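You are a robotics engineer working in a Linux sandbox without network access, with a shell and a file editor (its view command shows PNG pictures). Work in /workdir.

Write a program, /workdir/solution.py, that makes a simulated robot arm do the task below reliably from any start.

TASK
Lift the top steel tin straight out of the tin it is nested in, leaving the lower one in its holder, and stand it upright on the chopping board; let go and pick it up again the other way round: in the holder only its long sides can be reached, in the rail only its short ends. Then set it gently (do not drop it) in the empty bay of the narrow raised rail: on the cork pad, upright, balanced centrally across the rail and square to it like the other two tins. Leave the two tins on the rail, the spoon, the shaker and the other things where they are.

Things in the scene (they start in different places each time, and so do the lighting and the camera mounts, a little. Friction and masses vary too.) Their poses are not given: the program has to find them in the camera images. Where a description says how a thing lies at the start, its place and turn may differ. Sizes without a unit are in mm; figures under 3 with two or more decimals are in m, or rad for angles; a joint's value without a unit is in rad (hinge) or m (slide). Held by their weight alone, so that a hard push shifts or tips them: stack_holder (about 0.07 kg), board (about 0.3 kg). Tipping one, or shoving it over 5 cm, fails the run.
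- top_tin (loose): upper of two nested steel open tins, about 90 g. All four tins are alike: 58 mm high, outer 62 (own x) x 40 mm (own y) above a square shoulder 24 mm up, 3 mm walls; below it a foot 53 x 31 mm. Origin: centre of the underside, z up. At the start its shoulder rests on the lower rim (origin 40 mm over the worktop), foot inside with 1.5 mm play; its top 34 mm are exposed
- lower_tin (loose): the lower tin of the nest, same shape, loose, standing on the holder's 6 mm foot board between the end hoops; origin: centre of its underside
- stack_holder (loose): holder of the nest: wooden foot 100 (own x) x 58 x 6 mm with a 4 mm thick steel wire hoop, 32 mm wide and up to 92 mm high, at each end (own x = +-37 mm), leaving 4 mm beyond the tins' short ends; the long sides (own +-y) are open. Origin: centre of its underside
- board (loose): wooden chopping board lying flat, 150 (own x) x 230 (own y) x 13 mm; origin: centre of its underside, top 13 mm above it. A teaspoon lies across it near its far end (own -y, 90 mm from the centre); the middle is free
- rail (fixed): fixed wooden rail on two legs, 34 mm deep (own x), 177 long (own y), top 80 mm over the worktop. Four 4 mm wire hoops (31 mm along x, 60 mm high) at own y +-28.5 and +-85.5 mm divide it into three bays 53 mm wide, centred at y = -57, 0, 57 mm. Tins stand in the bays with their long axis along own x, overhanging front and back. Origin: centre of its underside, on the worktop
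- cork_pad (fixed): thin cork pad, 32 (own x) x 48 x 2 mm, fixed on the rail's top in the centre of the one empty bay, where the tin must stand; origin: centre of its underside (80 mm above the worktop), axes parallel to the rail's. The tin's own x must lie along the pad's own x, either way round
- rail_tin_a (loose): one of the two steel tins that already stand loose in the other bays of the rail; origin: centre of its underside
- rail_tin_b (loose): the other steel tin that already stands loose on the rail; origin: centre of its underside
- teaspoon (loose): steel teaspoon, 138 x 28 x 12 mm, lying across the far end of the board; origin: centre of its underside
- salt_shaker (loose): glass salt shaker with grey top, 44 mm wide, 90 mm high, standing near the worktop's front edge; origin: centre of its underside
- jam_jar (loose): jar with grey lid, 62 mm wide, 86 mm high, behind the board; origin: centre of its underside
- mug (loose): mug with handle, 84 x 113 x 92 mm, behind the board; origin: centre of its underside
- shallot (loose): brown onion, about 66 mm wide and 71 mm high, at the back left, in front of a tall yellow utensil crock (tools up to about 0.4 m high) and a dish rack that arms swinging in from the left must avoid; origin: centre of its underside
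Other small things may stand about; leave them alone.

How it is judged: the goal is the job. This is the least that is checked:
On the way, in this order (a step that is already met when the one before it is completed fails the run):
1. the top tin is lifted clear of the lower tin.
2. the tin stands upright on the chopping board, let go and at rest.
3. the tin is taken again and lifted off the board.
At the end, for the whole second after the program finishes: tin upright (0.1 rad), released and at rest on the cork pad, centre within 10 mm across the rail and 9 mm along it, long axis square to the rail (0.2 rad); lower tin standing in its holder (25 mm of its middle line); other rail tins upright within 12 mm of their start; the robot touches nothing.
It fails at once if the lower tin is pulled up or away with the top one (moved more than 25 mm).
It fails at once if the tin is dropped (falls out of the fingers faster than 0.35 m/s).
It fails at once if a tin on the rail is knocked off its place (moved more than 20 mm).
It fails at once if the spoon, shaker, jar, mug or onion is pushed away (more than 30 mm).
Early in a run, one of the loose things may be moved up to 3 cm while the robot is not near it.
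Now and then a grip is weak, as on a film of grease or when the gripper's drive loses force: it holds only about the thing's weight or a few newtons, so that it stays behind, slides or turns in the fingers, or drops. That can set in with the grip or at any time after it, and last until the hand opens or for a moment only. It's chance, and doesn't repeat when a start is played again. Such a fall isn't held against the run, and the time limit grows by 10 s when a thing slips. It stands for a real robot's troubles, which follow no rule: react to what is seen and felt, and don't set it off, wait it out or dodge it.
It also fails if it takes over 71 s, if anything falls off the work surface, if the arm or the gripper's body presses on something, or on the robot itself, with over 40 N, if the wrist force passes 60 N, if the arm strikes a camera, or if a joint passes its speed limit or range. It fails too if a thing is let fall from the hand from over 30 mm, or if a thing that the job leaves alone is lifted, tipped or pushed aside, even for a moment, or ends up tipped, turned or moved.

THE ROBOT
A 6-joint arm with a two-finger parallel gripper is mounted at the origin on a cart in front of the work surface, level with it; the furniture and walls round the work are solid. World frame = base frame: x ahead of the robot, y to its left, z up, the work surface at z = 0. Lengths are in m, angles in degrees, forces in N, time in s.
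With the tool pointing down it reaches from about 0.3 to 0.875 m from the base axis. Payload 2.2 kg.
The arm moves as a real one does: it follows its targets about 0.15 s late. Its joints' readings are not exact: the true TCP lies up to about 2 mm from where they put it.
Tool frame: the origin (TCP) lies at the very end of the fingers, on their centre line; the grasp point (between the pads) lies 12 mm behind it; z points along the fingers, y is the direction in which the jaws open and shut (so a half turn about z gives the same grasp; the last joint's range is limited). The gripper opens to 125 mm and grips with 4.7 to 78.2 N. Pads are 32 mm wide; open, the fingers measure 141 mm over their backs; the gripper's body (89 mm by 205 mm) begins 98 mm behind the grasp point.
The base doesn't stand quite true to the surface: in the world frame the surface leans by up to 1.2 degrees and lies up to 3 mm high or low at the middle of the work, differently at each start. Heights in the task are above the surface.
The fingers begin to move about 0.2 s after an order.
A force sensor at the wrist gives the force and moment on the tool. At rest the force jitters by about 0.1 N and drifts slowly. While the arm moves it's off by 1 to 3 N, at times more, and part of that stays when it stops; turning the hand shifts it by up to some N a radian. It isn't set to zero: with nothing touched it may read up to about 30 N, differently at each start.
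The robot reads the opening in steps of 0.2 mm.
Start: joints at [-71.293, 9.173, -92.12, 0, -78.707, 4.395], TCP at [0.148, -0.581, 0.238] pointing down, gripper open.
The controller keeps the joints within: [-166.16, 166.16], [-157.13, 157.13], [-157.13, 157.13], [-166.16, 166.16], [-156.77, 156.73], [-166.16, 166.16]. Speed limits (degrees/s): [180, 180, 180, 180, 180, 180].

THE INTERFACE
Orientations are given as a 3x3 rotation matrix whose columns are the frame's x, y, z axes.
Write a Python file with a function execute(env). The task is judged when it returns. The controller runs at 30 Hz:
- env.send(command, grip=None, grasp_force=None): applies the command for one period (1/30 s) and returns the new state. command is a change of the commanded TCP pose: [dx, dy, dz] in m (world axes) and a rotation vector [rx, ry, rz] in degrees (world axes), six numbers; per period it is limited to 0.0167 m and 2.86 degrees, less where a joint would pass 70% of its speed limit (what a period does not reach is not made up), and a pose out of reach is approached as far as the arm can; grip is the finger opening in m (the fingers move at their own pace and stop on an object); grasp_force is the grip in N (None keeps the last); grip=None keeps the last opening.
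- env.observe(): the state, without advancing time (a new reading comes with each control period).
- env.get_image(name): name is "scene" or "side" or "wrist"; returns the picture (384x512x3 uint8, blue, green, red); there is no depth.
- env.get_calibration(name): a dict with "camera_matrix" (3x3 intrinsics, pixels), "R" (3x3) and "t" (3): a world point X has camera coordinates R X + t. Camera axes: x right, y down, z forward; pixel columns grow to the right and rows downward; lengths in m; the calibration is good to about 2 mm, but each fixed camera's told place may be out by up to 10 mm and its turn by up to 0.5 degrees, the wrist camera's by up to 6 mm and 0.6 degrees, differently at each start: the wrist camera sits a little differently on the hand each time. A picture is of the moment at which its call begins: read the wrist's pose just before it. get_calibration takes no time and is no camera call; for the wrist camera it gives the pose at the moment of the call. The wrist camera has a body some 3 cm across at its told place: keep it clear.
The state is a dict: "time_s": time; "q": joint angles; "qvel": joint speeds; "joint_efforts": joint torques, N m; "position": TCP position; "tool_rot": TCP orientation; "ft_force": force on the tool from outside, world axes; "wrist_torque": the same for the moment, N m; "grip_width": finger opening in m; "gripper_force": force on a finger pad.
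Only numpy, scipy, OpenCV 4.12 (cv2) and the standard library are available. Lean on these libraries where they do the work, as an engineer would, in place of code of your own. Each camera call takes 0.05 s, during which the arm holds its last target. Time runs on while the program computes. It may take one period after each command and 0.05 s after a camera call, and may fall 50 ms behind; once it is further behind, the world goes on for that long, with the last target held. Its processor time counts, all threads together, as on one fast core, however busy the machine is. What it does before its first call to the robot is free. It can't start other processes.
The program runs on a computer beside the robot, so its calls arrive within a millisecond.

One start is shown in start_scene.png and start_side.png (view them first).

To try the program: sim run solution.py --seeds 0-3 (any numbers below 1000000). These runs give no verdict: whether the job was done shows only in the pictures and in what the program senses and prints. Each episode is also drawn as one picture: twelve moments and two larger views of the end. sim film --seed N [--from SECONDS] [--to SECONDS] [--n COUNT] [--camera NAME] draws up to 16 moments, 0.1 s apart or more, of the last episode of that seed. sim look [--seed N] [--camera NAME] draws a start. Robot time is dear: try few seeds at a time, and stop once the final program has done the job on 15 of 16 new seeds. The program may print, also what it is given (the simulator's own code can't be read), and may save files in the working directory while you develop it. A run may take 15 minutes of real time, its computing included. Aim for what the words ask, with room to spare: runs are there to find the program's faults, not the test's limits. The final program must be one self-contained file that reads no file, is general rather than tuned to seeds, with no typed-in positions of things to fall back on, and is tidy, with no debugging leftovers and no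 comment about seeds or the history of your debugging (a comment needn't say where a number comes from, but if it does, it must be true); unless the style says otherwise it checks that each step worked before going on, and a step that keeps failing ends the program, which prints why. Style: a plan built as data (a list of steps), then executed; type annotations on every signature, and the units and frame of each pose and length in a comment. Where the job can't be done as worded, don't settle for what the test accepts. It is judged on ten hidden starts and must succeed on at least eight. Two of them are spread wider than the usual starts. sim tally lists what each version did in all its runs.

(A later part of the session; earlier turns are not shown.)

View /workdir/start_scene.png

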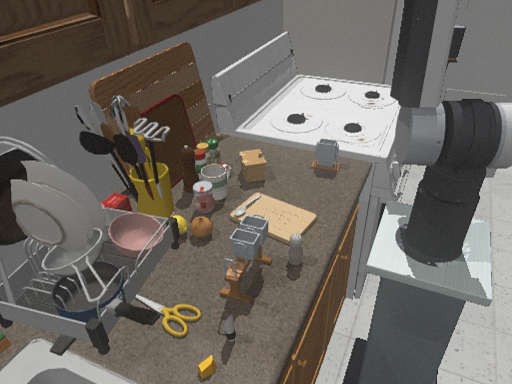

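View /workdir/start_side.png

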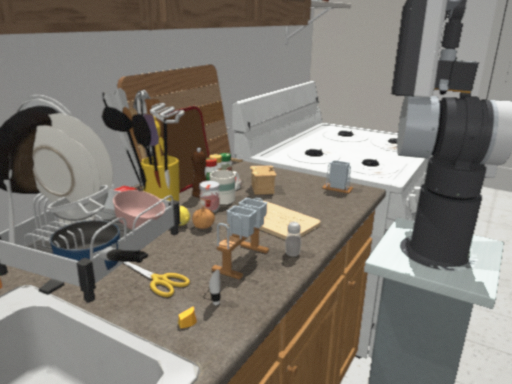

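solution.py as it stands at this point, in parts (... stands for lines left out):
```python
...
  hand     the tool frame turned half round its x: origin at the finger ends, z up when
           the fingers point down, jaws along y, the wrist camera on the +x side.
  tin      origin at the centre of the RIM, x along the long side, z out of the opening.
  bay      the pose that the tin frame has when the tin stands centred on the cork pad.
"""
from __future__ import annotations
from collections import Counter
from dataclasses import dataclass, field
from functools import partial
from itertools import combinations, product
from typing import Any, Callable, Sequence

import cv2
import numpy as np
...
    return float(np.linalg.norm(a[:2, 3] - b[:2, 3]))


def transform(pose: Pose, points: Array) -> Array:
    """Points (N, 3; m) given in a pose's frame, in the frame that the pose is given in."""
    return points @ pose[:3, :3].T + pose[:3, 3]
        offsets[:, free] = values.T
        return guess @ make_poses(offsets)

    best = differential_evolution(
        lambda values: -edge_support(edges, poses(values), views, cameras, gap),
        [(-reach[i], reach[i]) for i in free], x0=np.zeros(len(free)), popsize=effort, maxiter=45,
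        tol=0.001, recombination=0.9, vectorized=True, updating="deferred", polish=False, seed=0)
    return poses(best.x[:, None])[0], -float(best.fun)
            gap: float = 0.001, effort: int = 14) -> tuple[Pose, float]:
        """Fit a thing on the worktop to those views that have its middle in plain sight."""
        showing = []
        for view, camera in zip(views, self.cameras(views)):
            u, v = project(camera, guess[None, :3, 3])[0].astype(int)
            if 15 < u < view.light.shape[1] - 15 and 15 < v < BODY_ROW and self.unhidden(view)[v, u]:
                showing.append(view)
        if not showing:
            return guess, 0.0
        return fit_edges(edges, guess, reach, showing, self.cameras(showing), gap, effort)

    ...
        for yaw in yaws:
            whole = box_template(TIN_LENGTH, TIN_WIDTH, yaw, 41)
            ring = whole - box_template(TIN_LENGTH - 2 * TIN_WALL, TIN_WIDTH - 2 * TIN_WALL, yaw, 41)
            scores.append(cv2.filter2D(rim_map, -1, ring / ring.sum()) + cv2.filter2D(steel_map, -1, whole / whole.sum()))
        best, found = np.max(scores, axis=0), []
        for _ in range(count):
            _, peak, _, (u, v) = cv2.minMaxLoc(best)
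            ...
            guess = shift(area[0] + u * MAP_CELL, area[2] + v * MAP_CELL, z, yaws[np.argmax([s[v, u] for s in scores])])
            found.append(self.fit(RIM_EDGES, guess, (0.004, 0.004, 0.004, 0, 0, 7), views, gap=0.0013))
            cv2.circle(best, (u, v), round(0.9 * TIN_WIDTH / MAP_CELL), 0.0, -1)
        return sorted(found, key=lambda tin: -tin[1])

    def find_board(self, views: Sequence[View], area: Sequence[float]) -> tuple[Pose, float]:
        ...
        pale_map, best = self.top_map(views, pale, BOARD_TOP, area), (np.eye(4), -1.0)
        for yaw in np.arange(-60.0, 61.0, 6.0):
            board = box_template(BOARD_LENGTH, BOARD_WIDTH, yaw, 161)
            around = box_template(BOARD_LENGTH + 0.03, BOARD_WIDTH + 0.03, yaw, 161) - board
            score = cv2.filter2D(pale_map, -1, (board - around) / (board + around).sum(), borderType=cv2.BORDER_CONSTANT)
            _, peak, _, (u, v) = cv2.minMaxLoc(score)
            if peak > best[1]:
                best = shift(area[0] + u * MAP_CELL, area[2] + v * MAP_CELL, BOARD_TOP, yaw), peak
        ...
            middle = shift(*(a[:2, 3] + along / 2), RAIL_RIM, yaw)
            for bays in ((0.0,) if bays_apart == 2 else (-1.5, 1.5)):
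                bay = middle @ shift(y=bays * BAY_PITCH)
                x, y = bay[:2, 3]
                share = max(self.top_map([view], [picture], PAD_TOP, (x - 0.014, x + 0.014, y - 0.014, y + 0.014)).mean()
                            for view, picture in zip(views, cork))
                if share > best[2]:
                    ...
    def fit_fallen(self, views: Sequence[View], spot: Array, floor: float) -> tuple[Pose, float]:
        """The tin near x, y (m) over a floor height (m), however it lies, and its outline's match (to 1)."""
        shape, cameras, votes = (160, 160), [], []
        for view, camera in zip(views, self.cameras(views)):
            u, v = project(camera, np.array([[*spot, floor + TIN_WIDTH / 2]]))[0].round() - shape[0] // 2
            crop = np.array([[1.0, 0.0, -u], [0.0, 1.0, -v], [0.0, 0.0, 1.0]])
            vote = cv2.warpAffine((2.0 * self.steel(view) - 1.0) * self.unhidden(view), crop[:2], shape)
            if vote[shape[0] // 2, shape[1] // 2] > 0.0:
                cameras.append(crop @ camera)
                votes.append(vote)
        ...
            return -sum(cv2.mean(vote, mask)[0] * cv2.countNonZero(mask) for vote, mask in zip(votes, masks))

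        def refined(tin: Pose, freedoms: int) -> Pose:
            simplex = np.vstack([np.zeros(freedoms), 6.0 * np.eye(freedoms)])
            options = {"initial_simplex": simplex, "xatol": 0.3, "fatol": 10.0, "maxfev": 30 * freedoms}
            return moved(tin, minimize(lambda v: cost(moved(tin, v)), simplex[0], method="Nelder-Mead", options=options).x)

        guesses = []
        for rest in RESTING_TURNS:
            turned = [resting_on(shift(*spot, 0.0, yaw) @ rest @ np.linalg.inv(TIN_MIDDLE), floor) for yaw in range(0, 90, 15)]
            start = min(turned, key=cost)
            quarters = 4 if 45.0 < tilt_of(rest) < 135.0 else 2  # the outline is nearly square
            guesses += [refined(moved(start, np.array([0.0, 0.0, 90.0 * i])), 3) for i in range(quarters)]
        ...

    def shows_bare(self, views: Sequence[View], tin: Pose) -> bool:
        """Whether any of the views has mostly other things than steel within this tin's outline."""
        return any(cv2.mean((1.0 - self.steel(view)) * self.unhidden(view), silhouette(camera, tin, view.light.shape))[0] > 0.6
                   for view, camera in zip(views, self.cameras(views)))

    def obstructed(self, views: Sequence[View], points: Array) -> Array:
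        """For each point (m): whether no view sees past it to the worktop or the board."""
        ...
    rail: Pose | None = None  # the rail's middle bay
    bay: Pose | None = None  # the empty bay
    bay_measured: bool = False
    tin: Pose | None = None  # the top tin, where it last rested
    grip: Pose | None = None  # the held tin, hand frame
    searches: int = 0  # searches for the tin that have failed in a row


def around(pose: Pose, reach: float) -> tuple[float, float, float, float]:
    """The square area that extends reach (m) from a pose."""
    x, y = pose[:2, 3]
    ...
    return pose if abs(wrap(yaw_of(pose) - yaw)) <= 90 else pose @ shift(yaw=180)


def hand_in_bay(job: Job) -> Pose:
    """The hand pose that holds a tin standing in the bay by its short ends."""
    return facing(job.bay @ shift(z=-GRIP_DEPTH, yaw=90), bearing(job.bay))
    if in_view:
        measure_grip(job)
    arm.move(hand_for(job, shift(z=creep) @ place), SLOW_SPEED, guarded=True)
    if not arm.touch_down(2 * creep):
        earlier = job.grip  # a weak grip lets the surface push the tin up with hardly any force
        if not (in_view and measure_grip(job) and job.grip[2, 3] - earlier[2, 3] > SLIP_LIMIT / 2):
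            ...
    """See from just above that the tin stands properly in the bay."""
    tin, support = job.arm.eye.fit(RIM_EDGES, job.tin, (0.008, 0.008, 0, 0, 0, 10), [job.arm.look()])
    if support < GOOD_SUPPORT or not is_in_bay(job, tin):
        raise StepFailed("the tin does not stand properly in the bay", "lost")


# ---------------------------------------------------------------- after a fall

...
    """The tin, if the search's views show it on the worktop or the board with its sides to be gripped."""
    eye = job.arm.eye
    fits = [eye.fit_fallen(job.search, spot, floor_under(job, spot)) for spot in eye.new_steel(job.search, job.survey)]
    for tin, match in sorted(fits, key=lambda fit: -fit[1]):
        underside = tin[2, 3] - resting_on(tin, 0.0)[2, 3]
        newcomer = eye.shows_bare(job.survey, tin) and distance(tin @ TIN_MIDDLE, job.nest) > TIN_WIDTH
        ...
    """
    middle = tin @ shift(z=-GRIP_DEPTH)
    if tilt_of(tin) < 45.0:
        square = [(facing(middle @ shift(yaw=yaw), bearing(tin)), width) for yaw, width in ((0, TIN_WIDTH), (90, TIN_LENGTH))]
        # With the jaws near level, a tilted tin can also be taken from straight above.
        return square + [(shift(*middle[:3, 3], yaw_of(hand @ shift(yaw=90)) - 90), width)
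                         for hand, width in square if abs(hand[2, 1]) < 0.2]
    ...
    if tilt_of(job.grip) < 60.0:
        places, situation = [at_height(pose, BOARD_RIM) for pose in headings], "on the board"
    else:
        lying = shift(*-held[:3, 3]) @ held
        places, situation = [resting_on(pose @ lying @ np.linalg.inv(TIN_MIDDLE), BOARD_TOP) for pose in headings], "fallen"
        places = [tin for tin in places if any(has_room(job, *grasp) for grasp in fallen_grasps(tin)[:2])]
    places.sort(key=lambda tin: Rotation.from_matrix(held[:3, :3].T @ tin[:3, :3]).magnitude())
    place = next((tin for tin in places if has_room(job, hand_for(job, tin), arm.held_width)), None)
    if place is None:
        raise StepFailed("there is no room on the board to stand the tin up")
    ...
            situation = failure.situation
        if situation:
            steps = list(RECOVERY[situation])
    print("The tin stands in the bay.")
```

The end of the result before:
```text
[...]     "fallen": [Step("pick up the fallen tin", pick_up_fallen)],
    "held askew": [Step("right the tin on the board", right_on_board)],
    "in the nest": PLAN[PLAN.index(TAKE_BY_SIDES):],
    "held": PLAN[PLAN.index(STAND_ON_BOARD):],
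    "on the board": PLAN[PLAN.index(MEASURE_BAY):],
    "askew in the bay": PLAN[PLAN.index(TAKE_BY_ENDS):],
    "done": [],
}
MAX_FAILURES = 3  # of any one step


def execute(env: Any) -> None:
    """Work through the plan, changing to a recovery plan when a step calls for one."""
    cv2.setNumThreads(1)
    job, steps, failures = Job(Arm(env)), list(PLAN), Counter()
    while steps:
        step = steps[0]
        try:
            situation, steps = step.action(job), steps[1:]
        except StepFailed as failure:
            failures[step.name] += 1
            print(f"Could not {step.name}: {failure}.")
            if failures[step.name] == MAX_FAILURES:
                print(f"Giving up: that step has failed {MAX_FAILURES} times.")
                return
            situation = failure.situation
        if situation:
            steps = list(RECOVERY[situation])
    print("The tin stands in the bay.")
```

```bash
cd /workdir; python3 - <<'E'
s=open('solution.py').read()
def r(a,b):
    global s
    assert s.count(a)==1,(s.count(a),a)
    s=s.replace(a,b)
r("from itertools import combinations, product\n","from itertools import combinations, product\nfrom operator import itemgetter\n")
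r('''    best = differential_evolution(
        lambda values: -edge_support(edges, poses(values), views, cameras, gap),
        [(-reach''','''    def cost(values: Array) -> Array:
        return -edge_support(edges, poses(values), views, cameras, gap)

    best = differential_evolution(
        cost, [(-reach''')
r("key=lambda tin: -tin[1])","key=itemgetter(1), reverse=True)")
r("key=lambda fit: -fit[1])","key=itemgetter(1), reverse=True)")
r("            scores.append(cv2.filter2D(rim_map, -1, ring / ring.sum()) + cv2.filter2D(steel_map, -1, whole / whole.sum()))",
  "            scores.append(cv2.filter2D(rim_map, -1, ring / ring.sum())\n                          + cv2.filter2D(steel_map, -1, whole / whole.sum()))")
r('''            around = box_template(BOARD_LENGTH + 0.03, BOARD_WIDTH + 0.03, yaw, 161) - board
            score = cv2.filter2D(pale_map, -1, (board - around) / (board + around).sum(), borderType=cv2.BORDER_CONSTANT)
''','''            framed = box_template(BOARD_LENGTH + 0.03, BOARD_WIDTH + 0.03, yaw, 161)
            score = cv2.filter2D(pale_map, -1, (2 * board - framed) / framed.sum(), borderType=cv2.BORDER_CONSTANT)
''')
r('''                x, y = bay[:2, 3]
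                share = max(self.top_map([view], [picture], PAD_TOP, (x - 0.014, x + 0.014, y - 0.014, y + 0.014)).mean()''','''                share = max(self.top_map([view], [picture], PAD_TOP, around(bay, 0.014)).mean()''')
a=s.index("def around(");b=s.index("def hand_in_bay");blk=s[a:b];s=s[:a]+s[b:]
r("def transform(",blk+"def transform(")
r('''            simplex = np.vstack([np.zeros(freedoms)''','''            """The best pose nearby, changing only the first few of moved's values."""
            def cost_of(values: Array) -> float:
                return cost(moved(tin, values))

            simplex = np.vstack([np.zeros(freedoms)''')
r("minimize(lambda v: cost(moved(tin, v)), simplex[0]","minimize(cost_of, simplex[0]")
r('''            turned = [resting_on(shift(*spot, 0.0, yaw) @ rest @ np.linalg.inv(TIN_MIDDLE), floor) for yaw in range(0, 90, 15)]
            start = min(turned, key=cost)''','''            centred = rest @ np.linalg.inv(TIN_MIDDLE)
            start = min((resting_on(shift(*spot, 0.0, yaw) @ centred, floor) for yaw in range(0, 90, 15)), key=cost)''')
r('''        return any(cv2.mean((1.0 - self.steel(view)) * self.unhidden(view), silhouette(camera, tin, view.light.shape))[0] > 0.6
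                   for view, camera in zip(views, self.cameras(views)))
''','''        for view, camera in zip(views, self.cameras(views)):
            bare = (1.0 - self.steel(view)) * self.unhidden(view)
            if cv2.mean(bare, silhouette(camera, tin, bare.shape))[0] > 0.6:
                return True
        return False
''')
r("square = [(facing(middle @ shift(yaw=yaw), bearing(tin)), width) for yaw","square = [(facing(middle @ shift(yaw=yaw), bearing(tin)), width)\n                  for yaw")
r('''        lying = shift(*-held[:3, 3]) @ held
        places, situation = [resting_on(pose @ lying @ np.linalg.inv(TIN_MIDDLE), BOARD_TOP) for pose in headings], "fallen"
''','''        lying = shift(*-held[:3, 3]) @ held @ np.linalg.inv(TIN_MIDDLE)
        places, situation = [resting_on(pose @ lying, BOARD_TOP) for pose in headings], "fallen"
''')
r('''    places.sort(key=lambda tin: Rotation.from_matrix(held[:3, :3].T @ tin[:3, :3]).magnitude())
''','''    places.sort(key=partial(angle_between, held))
''')
r("def transform(",'''def angle_between(a: Pose, b: Pose) -> float:
    """The turn from one pose to another (degrees)."""
    return float(np.degrees(Rotation.from_matrix(a[:3, :3].T @ b[:3, :3]).magnitude()))


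def transform(''')
r("if not arm.touch_down(2 * creep):","if not arm.touch_down(2 * creep + 0.004):")
r('''in the bay", "lost")
''','''in the bay", "lost")
    job.tin = tin
''')
r('''    print("The tin stands in the bay.")''','''    error = np.linalg.inv(job.bay) @ job.tin
    print(f"The tin stands in the bay, off by {1000 * error[0, 3]:.1f} mm across the rail, "
          f"{1000 * error[1, 3]:.1f} mm along it and {wrap(yaw_of(error), 180.0):.1f} degrees.")''')
r("    tin: Pose | None = None  # the top tin, where it last rested","    tin: Pose | None = None  # the top tin, where it last rested or left the fingers")
r("  bay      the pose","  board    origin at the centre of its top, x along its long side towards the spoon.\n  bay      the pose")
open('solution.py','w').write(s)
E
awk 'length>120' solution.py; grep -n lambda solution.py; python3 -m pyflakes solution.py 2>&1 | head; sed -n '1,/^# -* the steps/p' solution.py | sed -n '/^# -* moving/,$p'; sim run solution.py --seeds 100-107
```

```text
# ---------------------------------------------------------------- moving

PERIOD = 1 / 30  # s
TRAVEL_SPEED, CARRY_SPEED, NEAR_SPEED, SLOW_SPEED, TOUCH_SPEED = 0.45, 0.22, 0.12, 0.05, 0.007  # m/s, at the peak
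TURN_SPEED = 80.0  # degrees/s
RAMP = 0.3  # s; acceleration is at most speed / RAMP, as brisk moves sway the hand sideways
GRIP_FORCE, TOUCH_FORCE, BUMP_FORCE = 18.0, 2.5, 9.0  # N
SETTLE_PERIODS = 8


class Arm:
    """Moves of the hand in the worktop frame, and the gripper."""

    def __init__(self, env: Any) -> None:
        self.env = env
        self.state = env.observe()
        self.target = self.in_world()  # the commanded hand pose, world frame
        self.held_width = 0.0  # m; zero while the hand is empty
        told = env.get_calibration("wrist")
        world_to_camera = np.vstack([np.c_[told["R"], told["t"]], [0, 0, 0, 1]])
        self.eye = Eye(np.array(told["camera_matrix"]), np.linalg.inv(world_to_camera @ self.target))

    def in_world(self) -> Pose:
        """The measured hand pose in the world frame."""
        return np.vstack([np.c_[self.state["tool_rot"], self.state["position"]], [0, 0, 0, 1]]) @ TOOL_TO_HAND

    def pose(self) -> Pose:
        """The measured hand pose in the worktop frame."""
        return np.linalg.inv(self.eye.worktop) @ self.in_world()

    def aim(self) -> Pose:
        """The commanded hand pose in the worktop frame."""
        return np.linalg.inv(self.eye.worktop) @ self.target

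    def force(self) -> Array:
        """The wrist force (N, world axes); only its changes mean anything."""
        return np.array(self.state["ft_force"])

    def grip_is_weak(self) -> bool:
        """Whether the pads press much less than they were told to."""
        return self.state["gripper_force"] < GRIP_FORCE / 2

    def step(self, move: Array, spin: Array, **gripper: float) -> None:
        """One period: shift (m) and turn (degrees) the target in world axes, and mind the load."""
        self.state = self.env.send(np.r_[move, spin], **gripper)
        self.target[:3, 3] += move
        self.target[:3, :3] = Rotation.from_rotvec(spin, degrees=True).as_matrix() @ self.target[:3, :3]
        if self.held_width and self.state["grip_width"] < self.held_width - 0.005:
            self.held_width = 0.0
            raise StepFailed("the tin slipped out of the fingers", "lost")

    def wait(self, periods: int, **gripper: float) -> None:
        """Hold the target for some periods."""
        for _ in range(periods):
            self.step(np.zeros(3), np.zeros(3), **gripper)

    def settle(self) -> None:
        """Let the arm catch up, then count further moves from where it really is."""
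        self.wait(SETTLE_PERIODS)
        self.target = self.in_world()

    def move(self, goal: Pose, speed: float = TRAVEL_SPEED, settle: bool = True, guarded: bool = False) -> None:
        """Go straight to the goal. A guarded move backs off and fails if it meets something."""
        start, rest = self.aim(), self.force()
        twists = [wrap(yaw_of(pose) - bearing(pose)) for pose in (start, goal)]
        if abs(twists[1] - twists[0]) > 150.0:  # the shortest turn could cross the last joint's stop
            halfway = shift(*(start[:3, 3] + goal[:3, 3]) / 2)
            self.move(halfway @ shift(yaw=bearing(halfway) + np.mean(twists)), speed, settle=False)
        goal = self.eye.worktop @ goal
        move = goal[:3, 3] - self.target[:3, 3]
        spin = Rotation.from_matrix(goal[:3, :3] @ self.target[:3, :3].T).as_rotvec(degrees=True)
        length = np.linalg.norm(move)
        duration = max(1.5 * length / speed, np.sqrt(6 * length * RAMP / speed),
                       1.5 * np.linalg.norm(spin) / TURN_SPEED, 0.15)
        phase = np.linspace(0.0, 1.0, int(np.ceil(duration / PERIOD)) + 1)
        for share in np.diff(phase ** 2 * (3 - 2 * phase)):
            self.step(share * move, share * spin)
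            if guarded and np.linalg.norm(self.force() - rest) > BUMP_FORCE:
                self.step(self.in_world()[:3, 3] - self.target[:3, 3], np.zeros(3))
                self.move(start, NEAR_SPEED)
                raise StepFailed("the hand met something on its way")
        if settle:
            self.settle()

    def correct(self, goal: Pose) -> None:
        """Take out what is left between the resting hand and the goal, if it matters."""
        if distance(self.pose(), goal) > 0.002 or tilt_of(np.linalg.inv(goal) @ self.pose()) > 2.0:
            self.move(goal, NEAR_SPEED)

    def rise_to(self, z: float, speed: float = TRAVEL_SPEED) -> None:
        """Go straight up until the finger ends are at least at height z (m)."""
        if self.aim()[2, 3] < z - 0.003:
            self.move(at_height(self.aim(), z), speed, settle=False)

    def touch_down(self, depth: float) -> bool:
        """Creep down by at most depth (m) until something bears the load; tell whether it did."""
        down = -self.eye.worktop[:3, 2] * TOUCH_SPEED * PERIOD
        forces = [self.force()[2]]
        for _ in range(round(depth / (TOUCH_SPEED * PERIOD))):
            self.step(down, np.zeros(3))
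            forces.append(self.force()[2])
            if forces[-1] - np.median(forces[-15:]) > TOUCH_FORCE:
                self.step(-3 * down, np.zeros(3))
                self.wait(3)
                return True
        return False

    def set_opening(self, opening: float) -> None:
        """Order an opening (m) without waiting for it."""
        self.held_width = 0.0
        self.wait(1, grip=opening)

    def await_opening(self, opening: float) -> None:
        """Open or close the empty fingers to an opening (m)."""
        self.set_opening(opening)
        for _ in range(60):
            if abs(self.state["grip_width"] - opening) < 0.002:
                return
            self.wait(1)
        raise StepFailed("the fingers did not reach the ordered opening")

    def close_on(self, width: float) -> None:
        """Grip, and check that a thing of this width (m) is between the pads."""
        widths = []
        for _ in range(60):
            self.wait(1, grip=0.0, grasp_force=GRIP_FORCE)
            widths.append(self.state["grip_width"])
            if len(widths) > 10 and np.ptp(widths[-4:]) < 0.0003:
                break
        if abs(widths[-1] - width) > 0.003:
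            raise StepFailed(f"the fingers closed to {widths[-1]:.4f} m instead of {width:.4f} m", "lost")
        self.held_width = widths[-1]

    def look(self) -> View:
        """Take a wrist picture."""
        self.state = self.env.observe()
        return View(self.env.get_image("wrist"), self.in_world(), self.state["grip_width"])


# ---------------------------------------------------------------- the steps
seed 100: ran (37.28 s, 0.78 s of it while the program computed)
  peaks (forces smoothed over 0.04 s; joint_speed as a share of its limit): {'wrist_N': 7.26, 'joint_speed': 0.44}
  printed:
    The tin stands in the bay, off by -0.1 mm across the rail, 0.2 mm along it and 0.1 degrees.
seed 101: ran (37.84 s, 0.84 s of it while the program computed)
  peaks (forces smoothed over 0.04 s; joint_speed as a share of its limit): {'wrist_N': 5.5, 'joint_speed': 0.34}
  printed:
    The tin stands in the bay, off by -0.2 mm across the rail, -0.7 mm along it and -0.3 degrees.
seed 102: ran (35.47 s, 0.77 s of it while the program computed)
  peaks (forces smoothed over 0.04 s; joint_speed as a share of its limit): {'wrist_N': 6.58, 'joint_speed': 0.39}
  printed:
    The tin stands in the bay, off by -0.0 mm across the rail, 0.1 mm along it and -0.1 degrees.
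seed 103: ran (37.07 s, 1.22 s of it while the program computed)
  peaks (forces smoothed over 0.04 s; joint_speed as a share of its limit): {'wrist_N': 2.1, 'joint_speed': 0.69}
  printed:
    Could not take the tin by its short ends: the tin is not where it was expected.
    Could not find the tin: the tin is nowhere to be seen, or lies upside down.
    Could not find the tin: the tin is nowhere to be seen, or lies upside down.
    Could not find the tin: the tin is nowhere to be seen, or lies upside down.
    Giving up: that step has failed 3 times.
seed 104: ran (41.31 s, 1.46 s of it while the program computed)
  peaks (forces smoothed over 0.04 s; joint_speed as a share of its limit): {'wrist_N': 5.6, 'joint_speed': 0.45}
  printed:
    Could not survey the worktop: no rail with an empty bay was found.
    The tin stands in the bay, off by -0.4 mm across the rail, -0.7 mm along it and 0.0 degrees.
seed 105: ran (36.48 s, 0.85 s of it while the program computed)
  peaks (forces smoothed over 0.04 s; joint_speed as a share of its limit): {'wrist_N': 6.13, 'joint_speed': 0.32}
  printed:
    The tin stands in the bay, off by 0.0 mm across the rail, -0.6 mm along it and 0.7 degrees.
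seed 106: ran (38.63 s, 0.8 s of it while the program computed)
  peaks (forces smoothed over 0.04 s; joint_speed as a share of its limit): {'wrist_N': 5.86, 'joint_speed': 0.34}
  printed:
    The tin stands in the bay, off by -0.4 mm across the rail, 0.6 mm along it and 0.1 degrees.
seed 107: ran (38.32 s, 0.92 s of it while the program computed)
  peaks (forces smoothed over 0.04 s; joint_speed as a share of its limit): {'wrist_N': 2.42, 'joint_speed': 0.51}
  printed:
    The tin stands in the bay, off by -0.0 mm across the rail, -0.8 mm along it and -0.4 degrees.
seed 100 drawn, picture: /workdir/pics/film_38_100.png
seed 101 drawn, picture: /workdir/pics/film_38_101.png
seed 102 drawn, picture: /workdir/pics/film_38_102.png
seed 103 drawn, picture: /workdir/pics/film_38_103.png
seed 104 drawn, picture: /workdir/pics/film_38_104.png
seed 105 drawn, picture: /workdir/pics/film_38_105.png
seed 106 drawn, picture: /workdir/pics/film_38_106.png
seed 107 drawn, picture: /workdir/pics/film_38_107.png
8 run
```

View /workdir/pics/film_38_103.png

```bash
cd /workdir; cat solution.py dev.py > trial.py; sim run trial.py --seeds 103-104 | cut -c1-200
```

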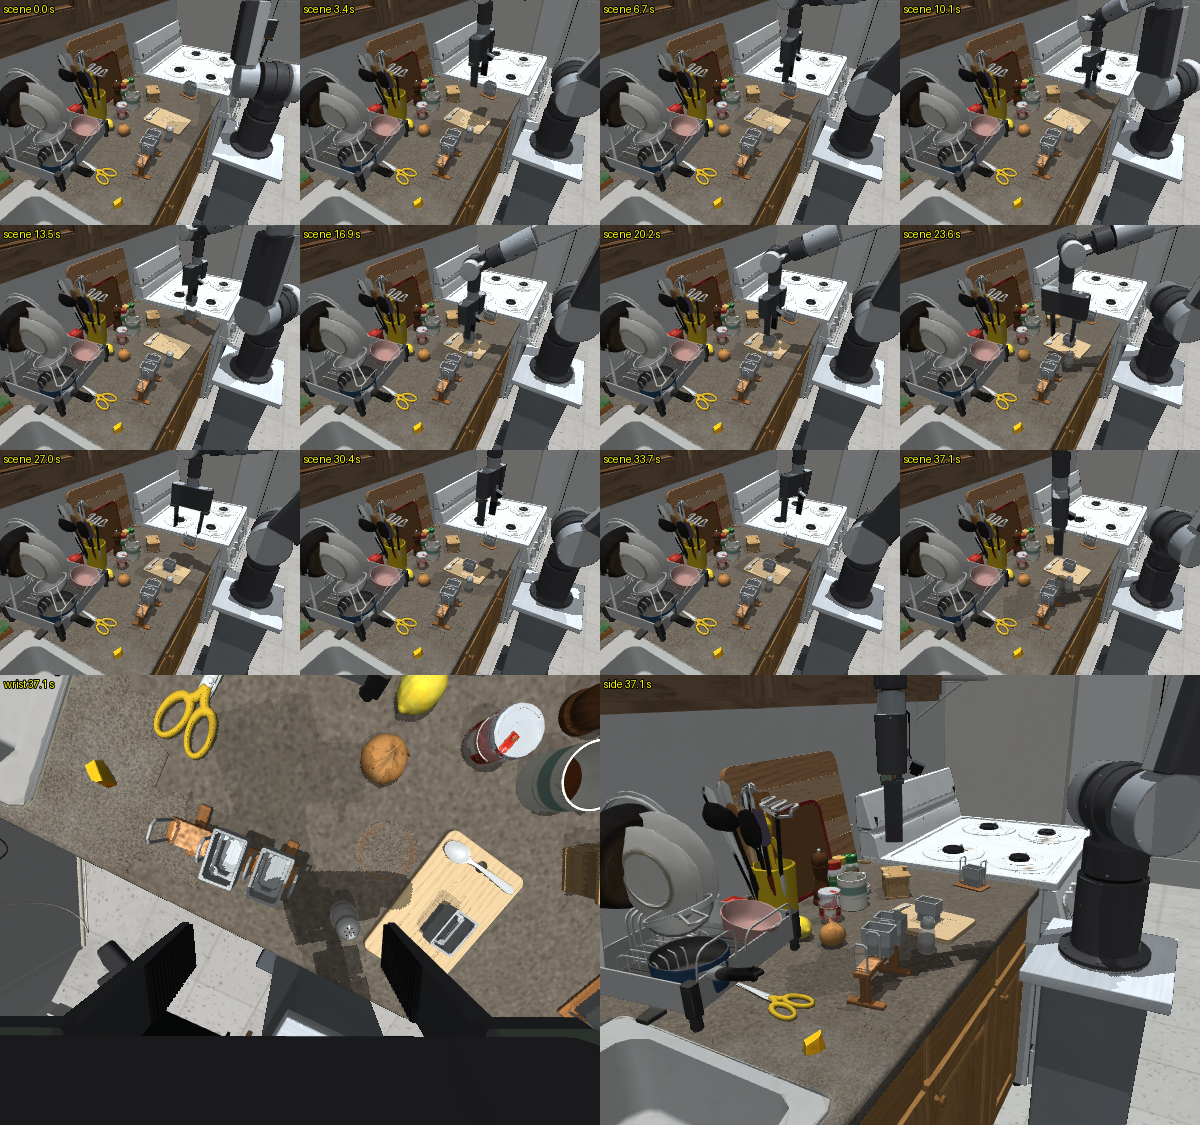

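```text
seed 103: ran (36.89 s, 1.07 s of it while the program computed)
  peaks (forces smoothed over 0.04 s; joint_speed as a share of its limit): {'wrist_N': 6.45, 'joint_speed': 0.69}
  printed:
      4.6   cal [83.0, -8.2, 201.3, -89.8, 165.5] [0.0, 0.0, -10.4, -0.0, 0.6]
      4.9   tins [([381.9, 357.2, 140.7, 6.3], 0.76), ([387.6, 301.2, 137.9, 6.3], 0.75), ([427.1, -289.2, 136.0, -13.0], 0.64), ([288.0, 466.1, 136.1, -87.7], 0.32)]
      4.9   bay [376.1, 414.3, 140.0, 5.8, 0.0] 0.76
      5.1   tins [([427.9, -292.7, 97.6, -12.9], 0.78), ([387.9, 345.9, 100.2, -82.0], 0.48), ([388.5, 303.8, 100.9, 4.4], 0.44), ([267.5, -126.2, 98.8, -90.1], 0.27)]
      5.2   board [438.0, 32.0, 13.0, -6.0, 0.0] 0.86
      7.5    fit 84 [428.5, -293.1, 99.5, -12.6, 0.0] 0.74
      7.5   tins [([428.5, -293.1, 99.5, -12.6], 0.74)]
      8.3    fit 84 [428.8, -293.0, 99.1, -13.0, 0.0] 0.71
      8.3    fit 84 [428.7, -292.8, 99.1, -13.3, 0.0] 0.69
     10.4   closed 0.04 17.9 [429.5, -292.8, 76.0, -13.3, 0.0]
     10.4    fit 84 [0.4, -0.2, 12.0, 0.0, 0.5] 0.76
     11.4    fit 84 [0.0, 0.0, 12.5, 0.0, 0.4] 0.78
     12.2   lifted [428.7, -292.8, 76.1, -13.3, 0.0] 0.04 [ -30.    4. -113.    0.  -62.  -16.]
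     15.5   board [438.0, 32.0, 13.0, -6.0, 0.0] 0.57
     15.5    fit 84 [0.0, 0.0, 7.7, 0.0, 1.0] 0.74
     16.7    fit 84 [0.0, 0.0, 11.7, 0.0, 0.4] 0.75
     18.5   touch True [427.6, 33.3, 54.0, -6.0, 0.1]
     22.7    fit 80 [375.7, 414.2, 140.0, 6.3, 0.0] 0.68
     24.3   tins []
    Could not take the tin by its short ends: the tin is not where it was expected.
     27.2   new steel [[0.43, 0.03]]
     27.6   fallen [428.0, 31.1, 66.4, 173.4, 5.0] [ 0.09 -0.01  1.  ] [ 0.09 -0.  ] 0.66
    Could not find the tin: the tin is nowhere to be seen, or lies upside down.
     32.0   new steel []
    Could not find the tin: the tin is nowhere to be seen, or lies upside down.
     35.6   new steel []
    Could not find the tin: the tin is nowhere to be seen, or lies upside down.
    Giving up: that step has failed 3 times.
    saved 24
seed 104: ran (41.57 s, 1.55 s of it while the program computed)
  peaks (forces smoothed over 0.04 s; joint_speed as a share of its limit): {'wrist_N': 5.43, 'joint_speed': 0.45}
  printed:
      4.7   cal [84.4, -12.9, 199.4, -90.0, 165.2] [0.0, 0.0, 0.1, 0.0, 0.7]
      4.9   tins [([436.1, 330.1, 139.0, 6.2], 0.82), ([449.0, 217.0, 137.9, 6.9], 0.77), ([289.0, 461.3, 140.7, -88.7], 0.3), ([290.0, 415.6, 142.3, -88.8], 0.2)]
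      4.9   bay [442.6, 273.5, 140.0, 6.5, 0.0] 0.48
    Could not survey the worktop: no rail with an empty bay was found.
      8.6    fit 64 [0.2, 0.1, -0.3, -0.1, 0.0] 0.85
      9.0   cal [84.1, -12.7, 199.8, -90.0, 165.3] [0.0, 0.0, -0.3, 0.0, 0.7]
      9.1    fit 84 [436.1, 330.5, 136.8, 6.1, 0.0] 0.73
      9.1    fit 84 [448.9, 217.1, 138.0, 6.6, 0.0] 0.76
      9.2    fit 84 [273.0, -274.3, 136.1, -96.2, 0.0] 0.24
      9.2    fit 84 [288.4, 462.0, 140.0, -88.6, 0.0] 0.3
      9.2   tins [([448.9, 217.1, 138.0, 6.6], 0.76), ([436.1, 330.5, 136.8, 6.1], 0.73), ([288.4, 462.0, 140.0, -88.6], 0.3), ([273.0, -274.3, 136.1, -96.2], 0.24)]
      9.2   bay [442.5, 273.8, 140.0, 6.5, 0.0] 0.74
      9.4    fit 84 [427.8, -250.4, 98.1, 22.3, 0.0] 0.73
      9.4    fit 84 [260.3, -45.3, 94.2, -90.2, 0.0] 0.26
      9.5    fit 84 [448.3, 220.1, 97.0, 9.1, 0.0] 0.45
      9.5    fit 84 [435.8, 334.8, 98.9, 6.8, 0.0] 0.44
      9.5   tins [([427.8, -250.4, 98.1, 22.3], 0.73), ([448.3, 220.1, 97.0, 9.1], 0.45), ([435.8, 334.8, 98.9, 6.8], 0.44), ([260.3, -45.3, 94.2, -90.2], 0.26)]
      9.7   board [464.0, 0.0, 13.0, 6.0, 0.0] 0.85
     11.1    fit 84 [427.7, -250.6, 98.4, 22.0, 0.0] 0.83
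     11.1   tins [([427.7, -250.6, 98.4, 22.0], 0.83)]
     11.9    fit 84 [427.5, -250.5, 96.7, 22.0, 0.0] 0.74
     11.9    fit 84 [427.6, -250.7, 96.7, 22.4, 0.0] 0.66
     14.0   closed 0.04 18.0 [427.9, -251.0, 73.5, 22.4, 0.1]
     14.1    fit 84 [-0.7, 0.1, 12.0, 0.0, 1.3] 0.7
     15.1    fit 84 [0.0, 0.0, 12.0, 0.0, 0.2] 0.73
     15.9   lifted [427.6, -250.7, 73.7, 22.4, 0.0] 0.04 [ -25.    2. -115.    0.  -63.  -48.]
     18.6   board [464.0, 0.0, 13.0, 6.0, 0.0] 0.59
     18.6    fit 84 [0.0, 0.0, 12.1, 0.0, 0.7] 0.72
     19.9    fit 84 [0.0, 0.0, 11.6, 0.0, 0.5] 0.72
     22.1   touch True [454.7, -1.2, 46.8, 6.0, 0.0]
     26.1    fit 80 [442.7, 273.0, 140.0, 6.5, 0.0] 0.8
     27.5    fit 84 [454.6, -1.3, 72.2, 6.2, 0.0] 0.62
     27.5   tins [([454.6, -1.3, 72.2, 6.2], 0.62)]
     28.4    fit 84 [454.7, -1.6, 71.5, 5.7, 0.0] 0.6
     28.4    fit 84 [454.9, -1.9, 71.5, 5.8, 0.0] 0.62
     30.4   closed 0.0619 18.0 [454.4, -1.8, 47.8, 95.8, 0.0]
     30.5    fit 84 [0.2, 0.3, 12.0, 0.0, 0.5] 0.66
     31.5    fit 84 [0.0, 0.0, 12.0, 0.0, 0.0] 0.67
     32.4   lifted [454.9, -1.9, 48.5, 95.8, 0.0] 0.062 [   5.   -2. -122.    1.  -60.  -91.]
     35.6    fit 84 [0.0, 0.0, 12.1, 0.0, 0.0] 0.65
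     36.7    fit 84 [0.0, 0.0, 11.4, 0.0, 0.8] 0.66
     38.8   touch True [442.8, 272.9, 117.3, 96.5, 0.0]
     40.3    fit 84 [442.6, 272.6, 140.0, 6.1, 0.0] 0.62
    The tin stands in the bay, off by -0.2 mm across the rail, -0.3 mm along it and -0.4 degrees.
    saved 25
seed 103 drawn, picture: /workdir/pics/film_40_103.png
seed 104 drawn, picture: /workdir/pics/film_40_104.png
2 run
```

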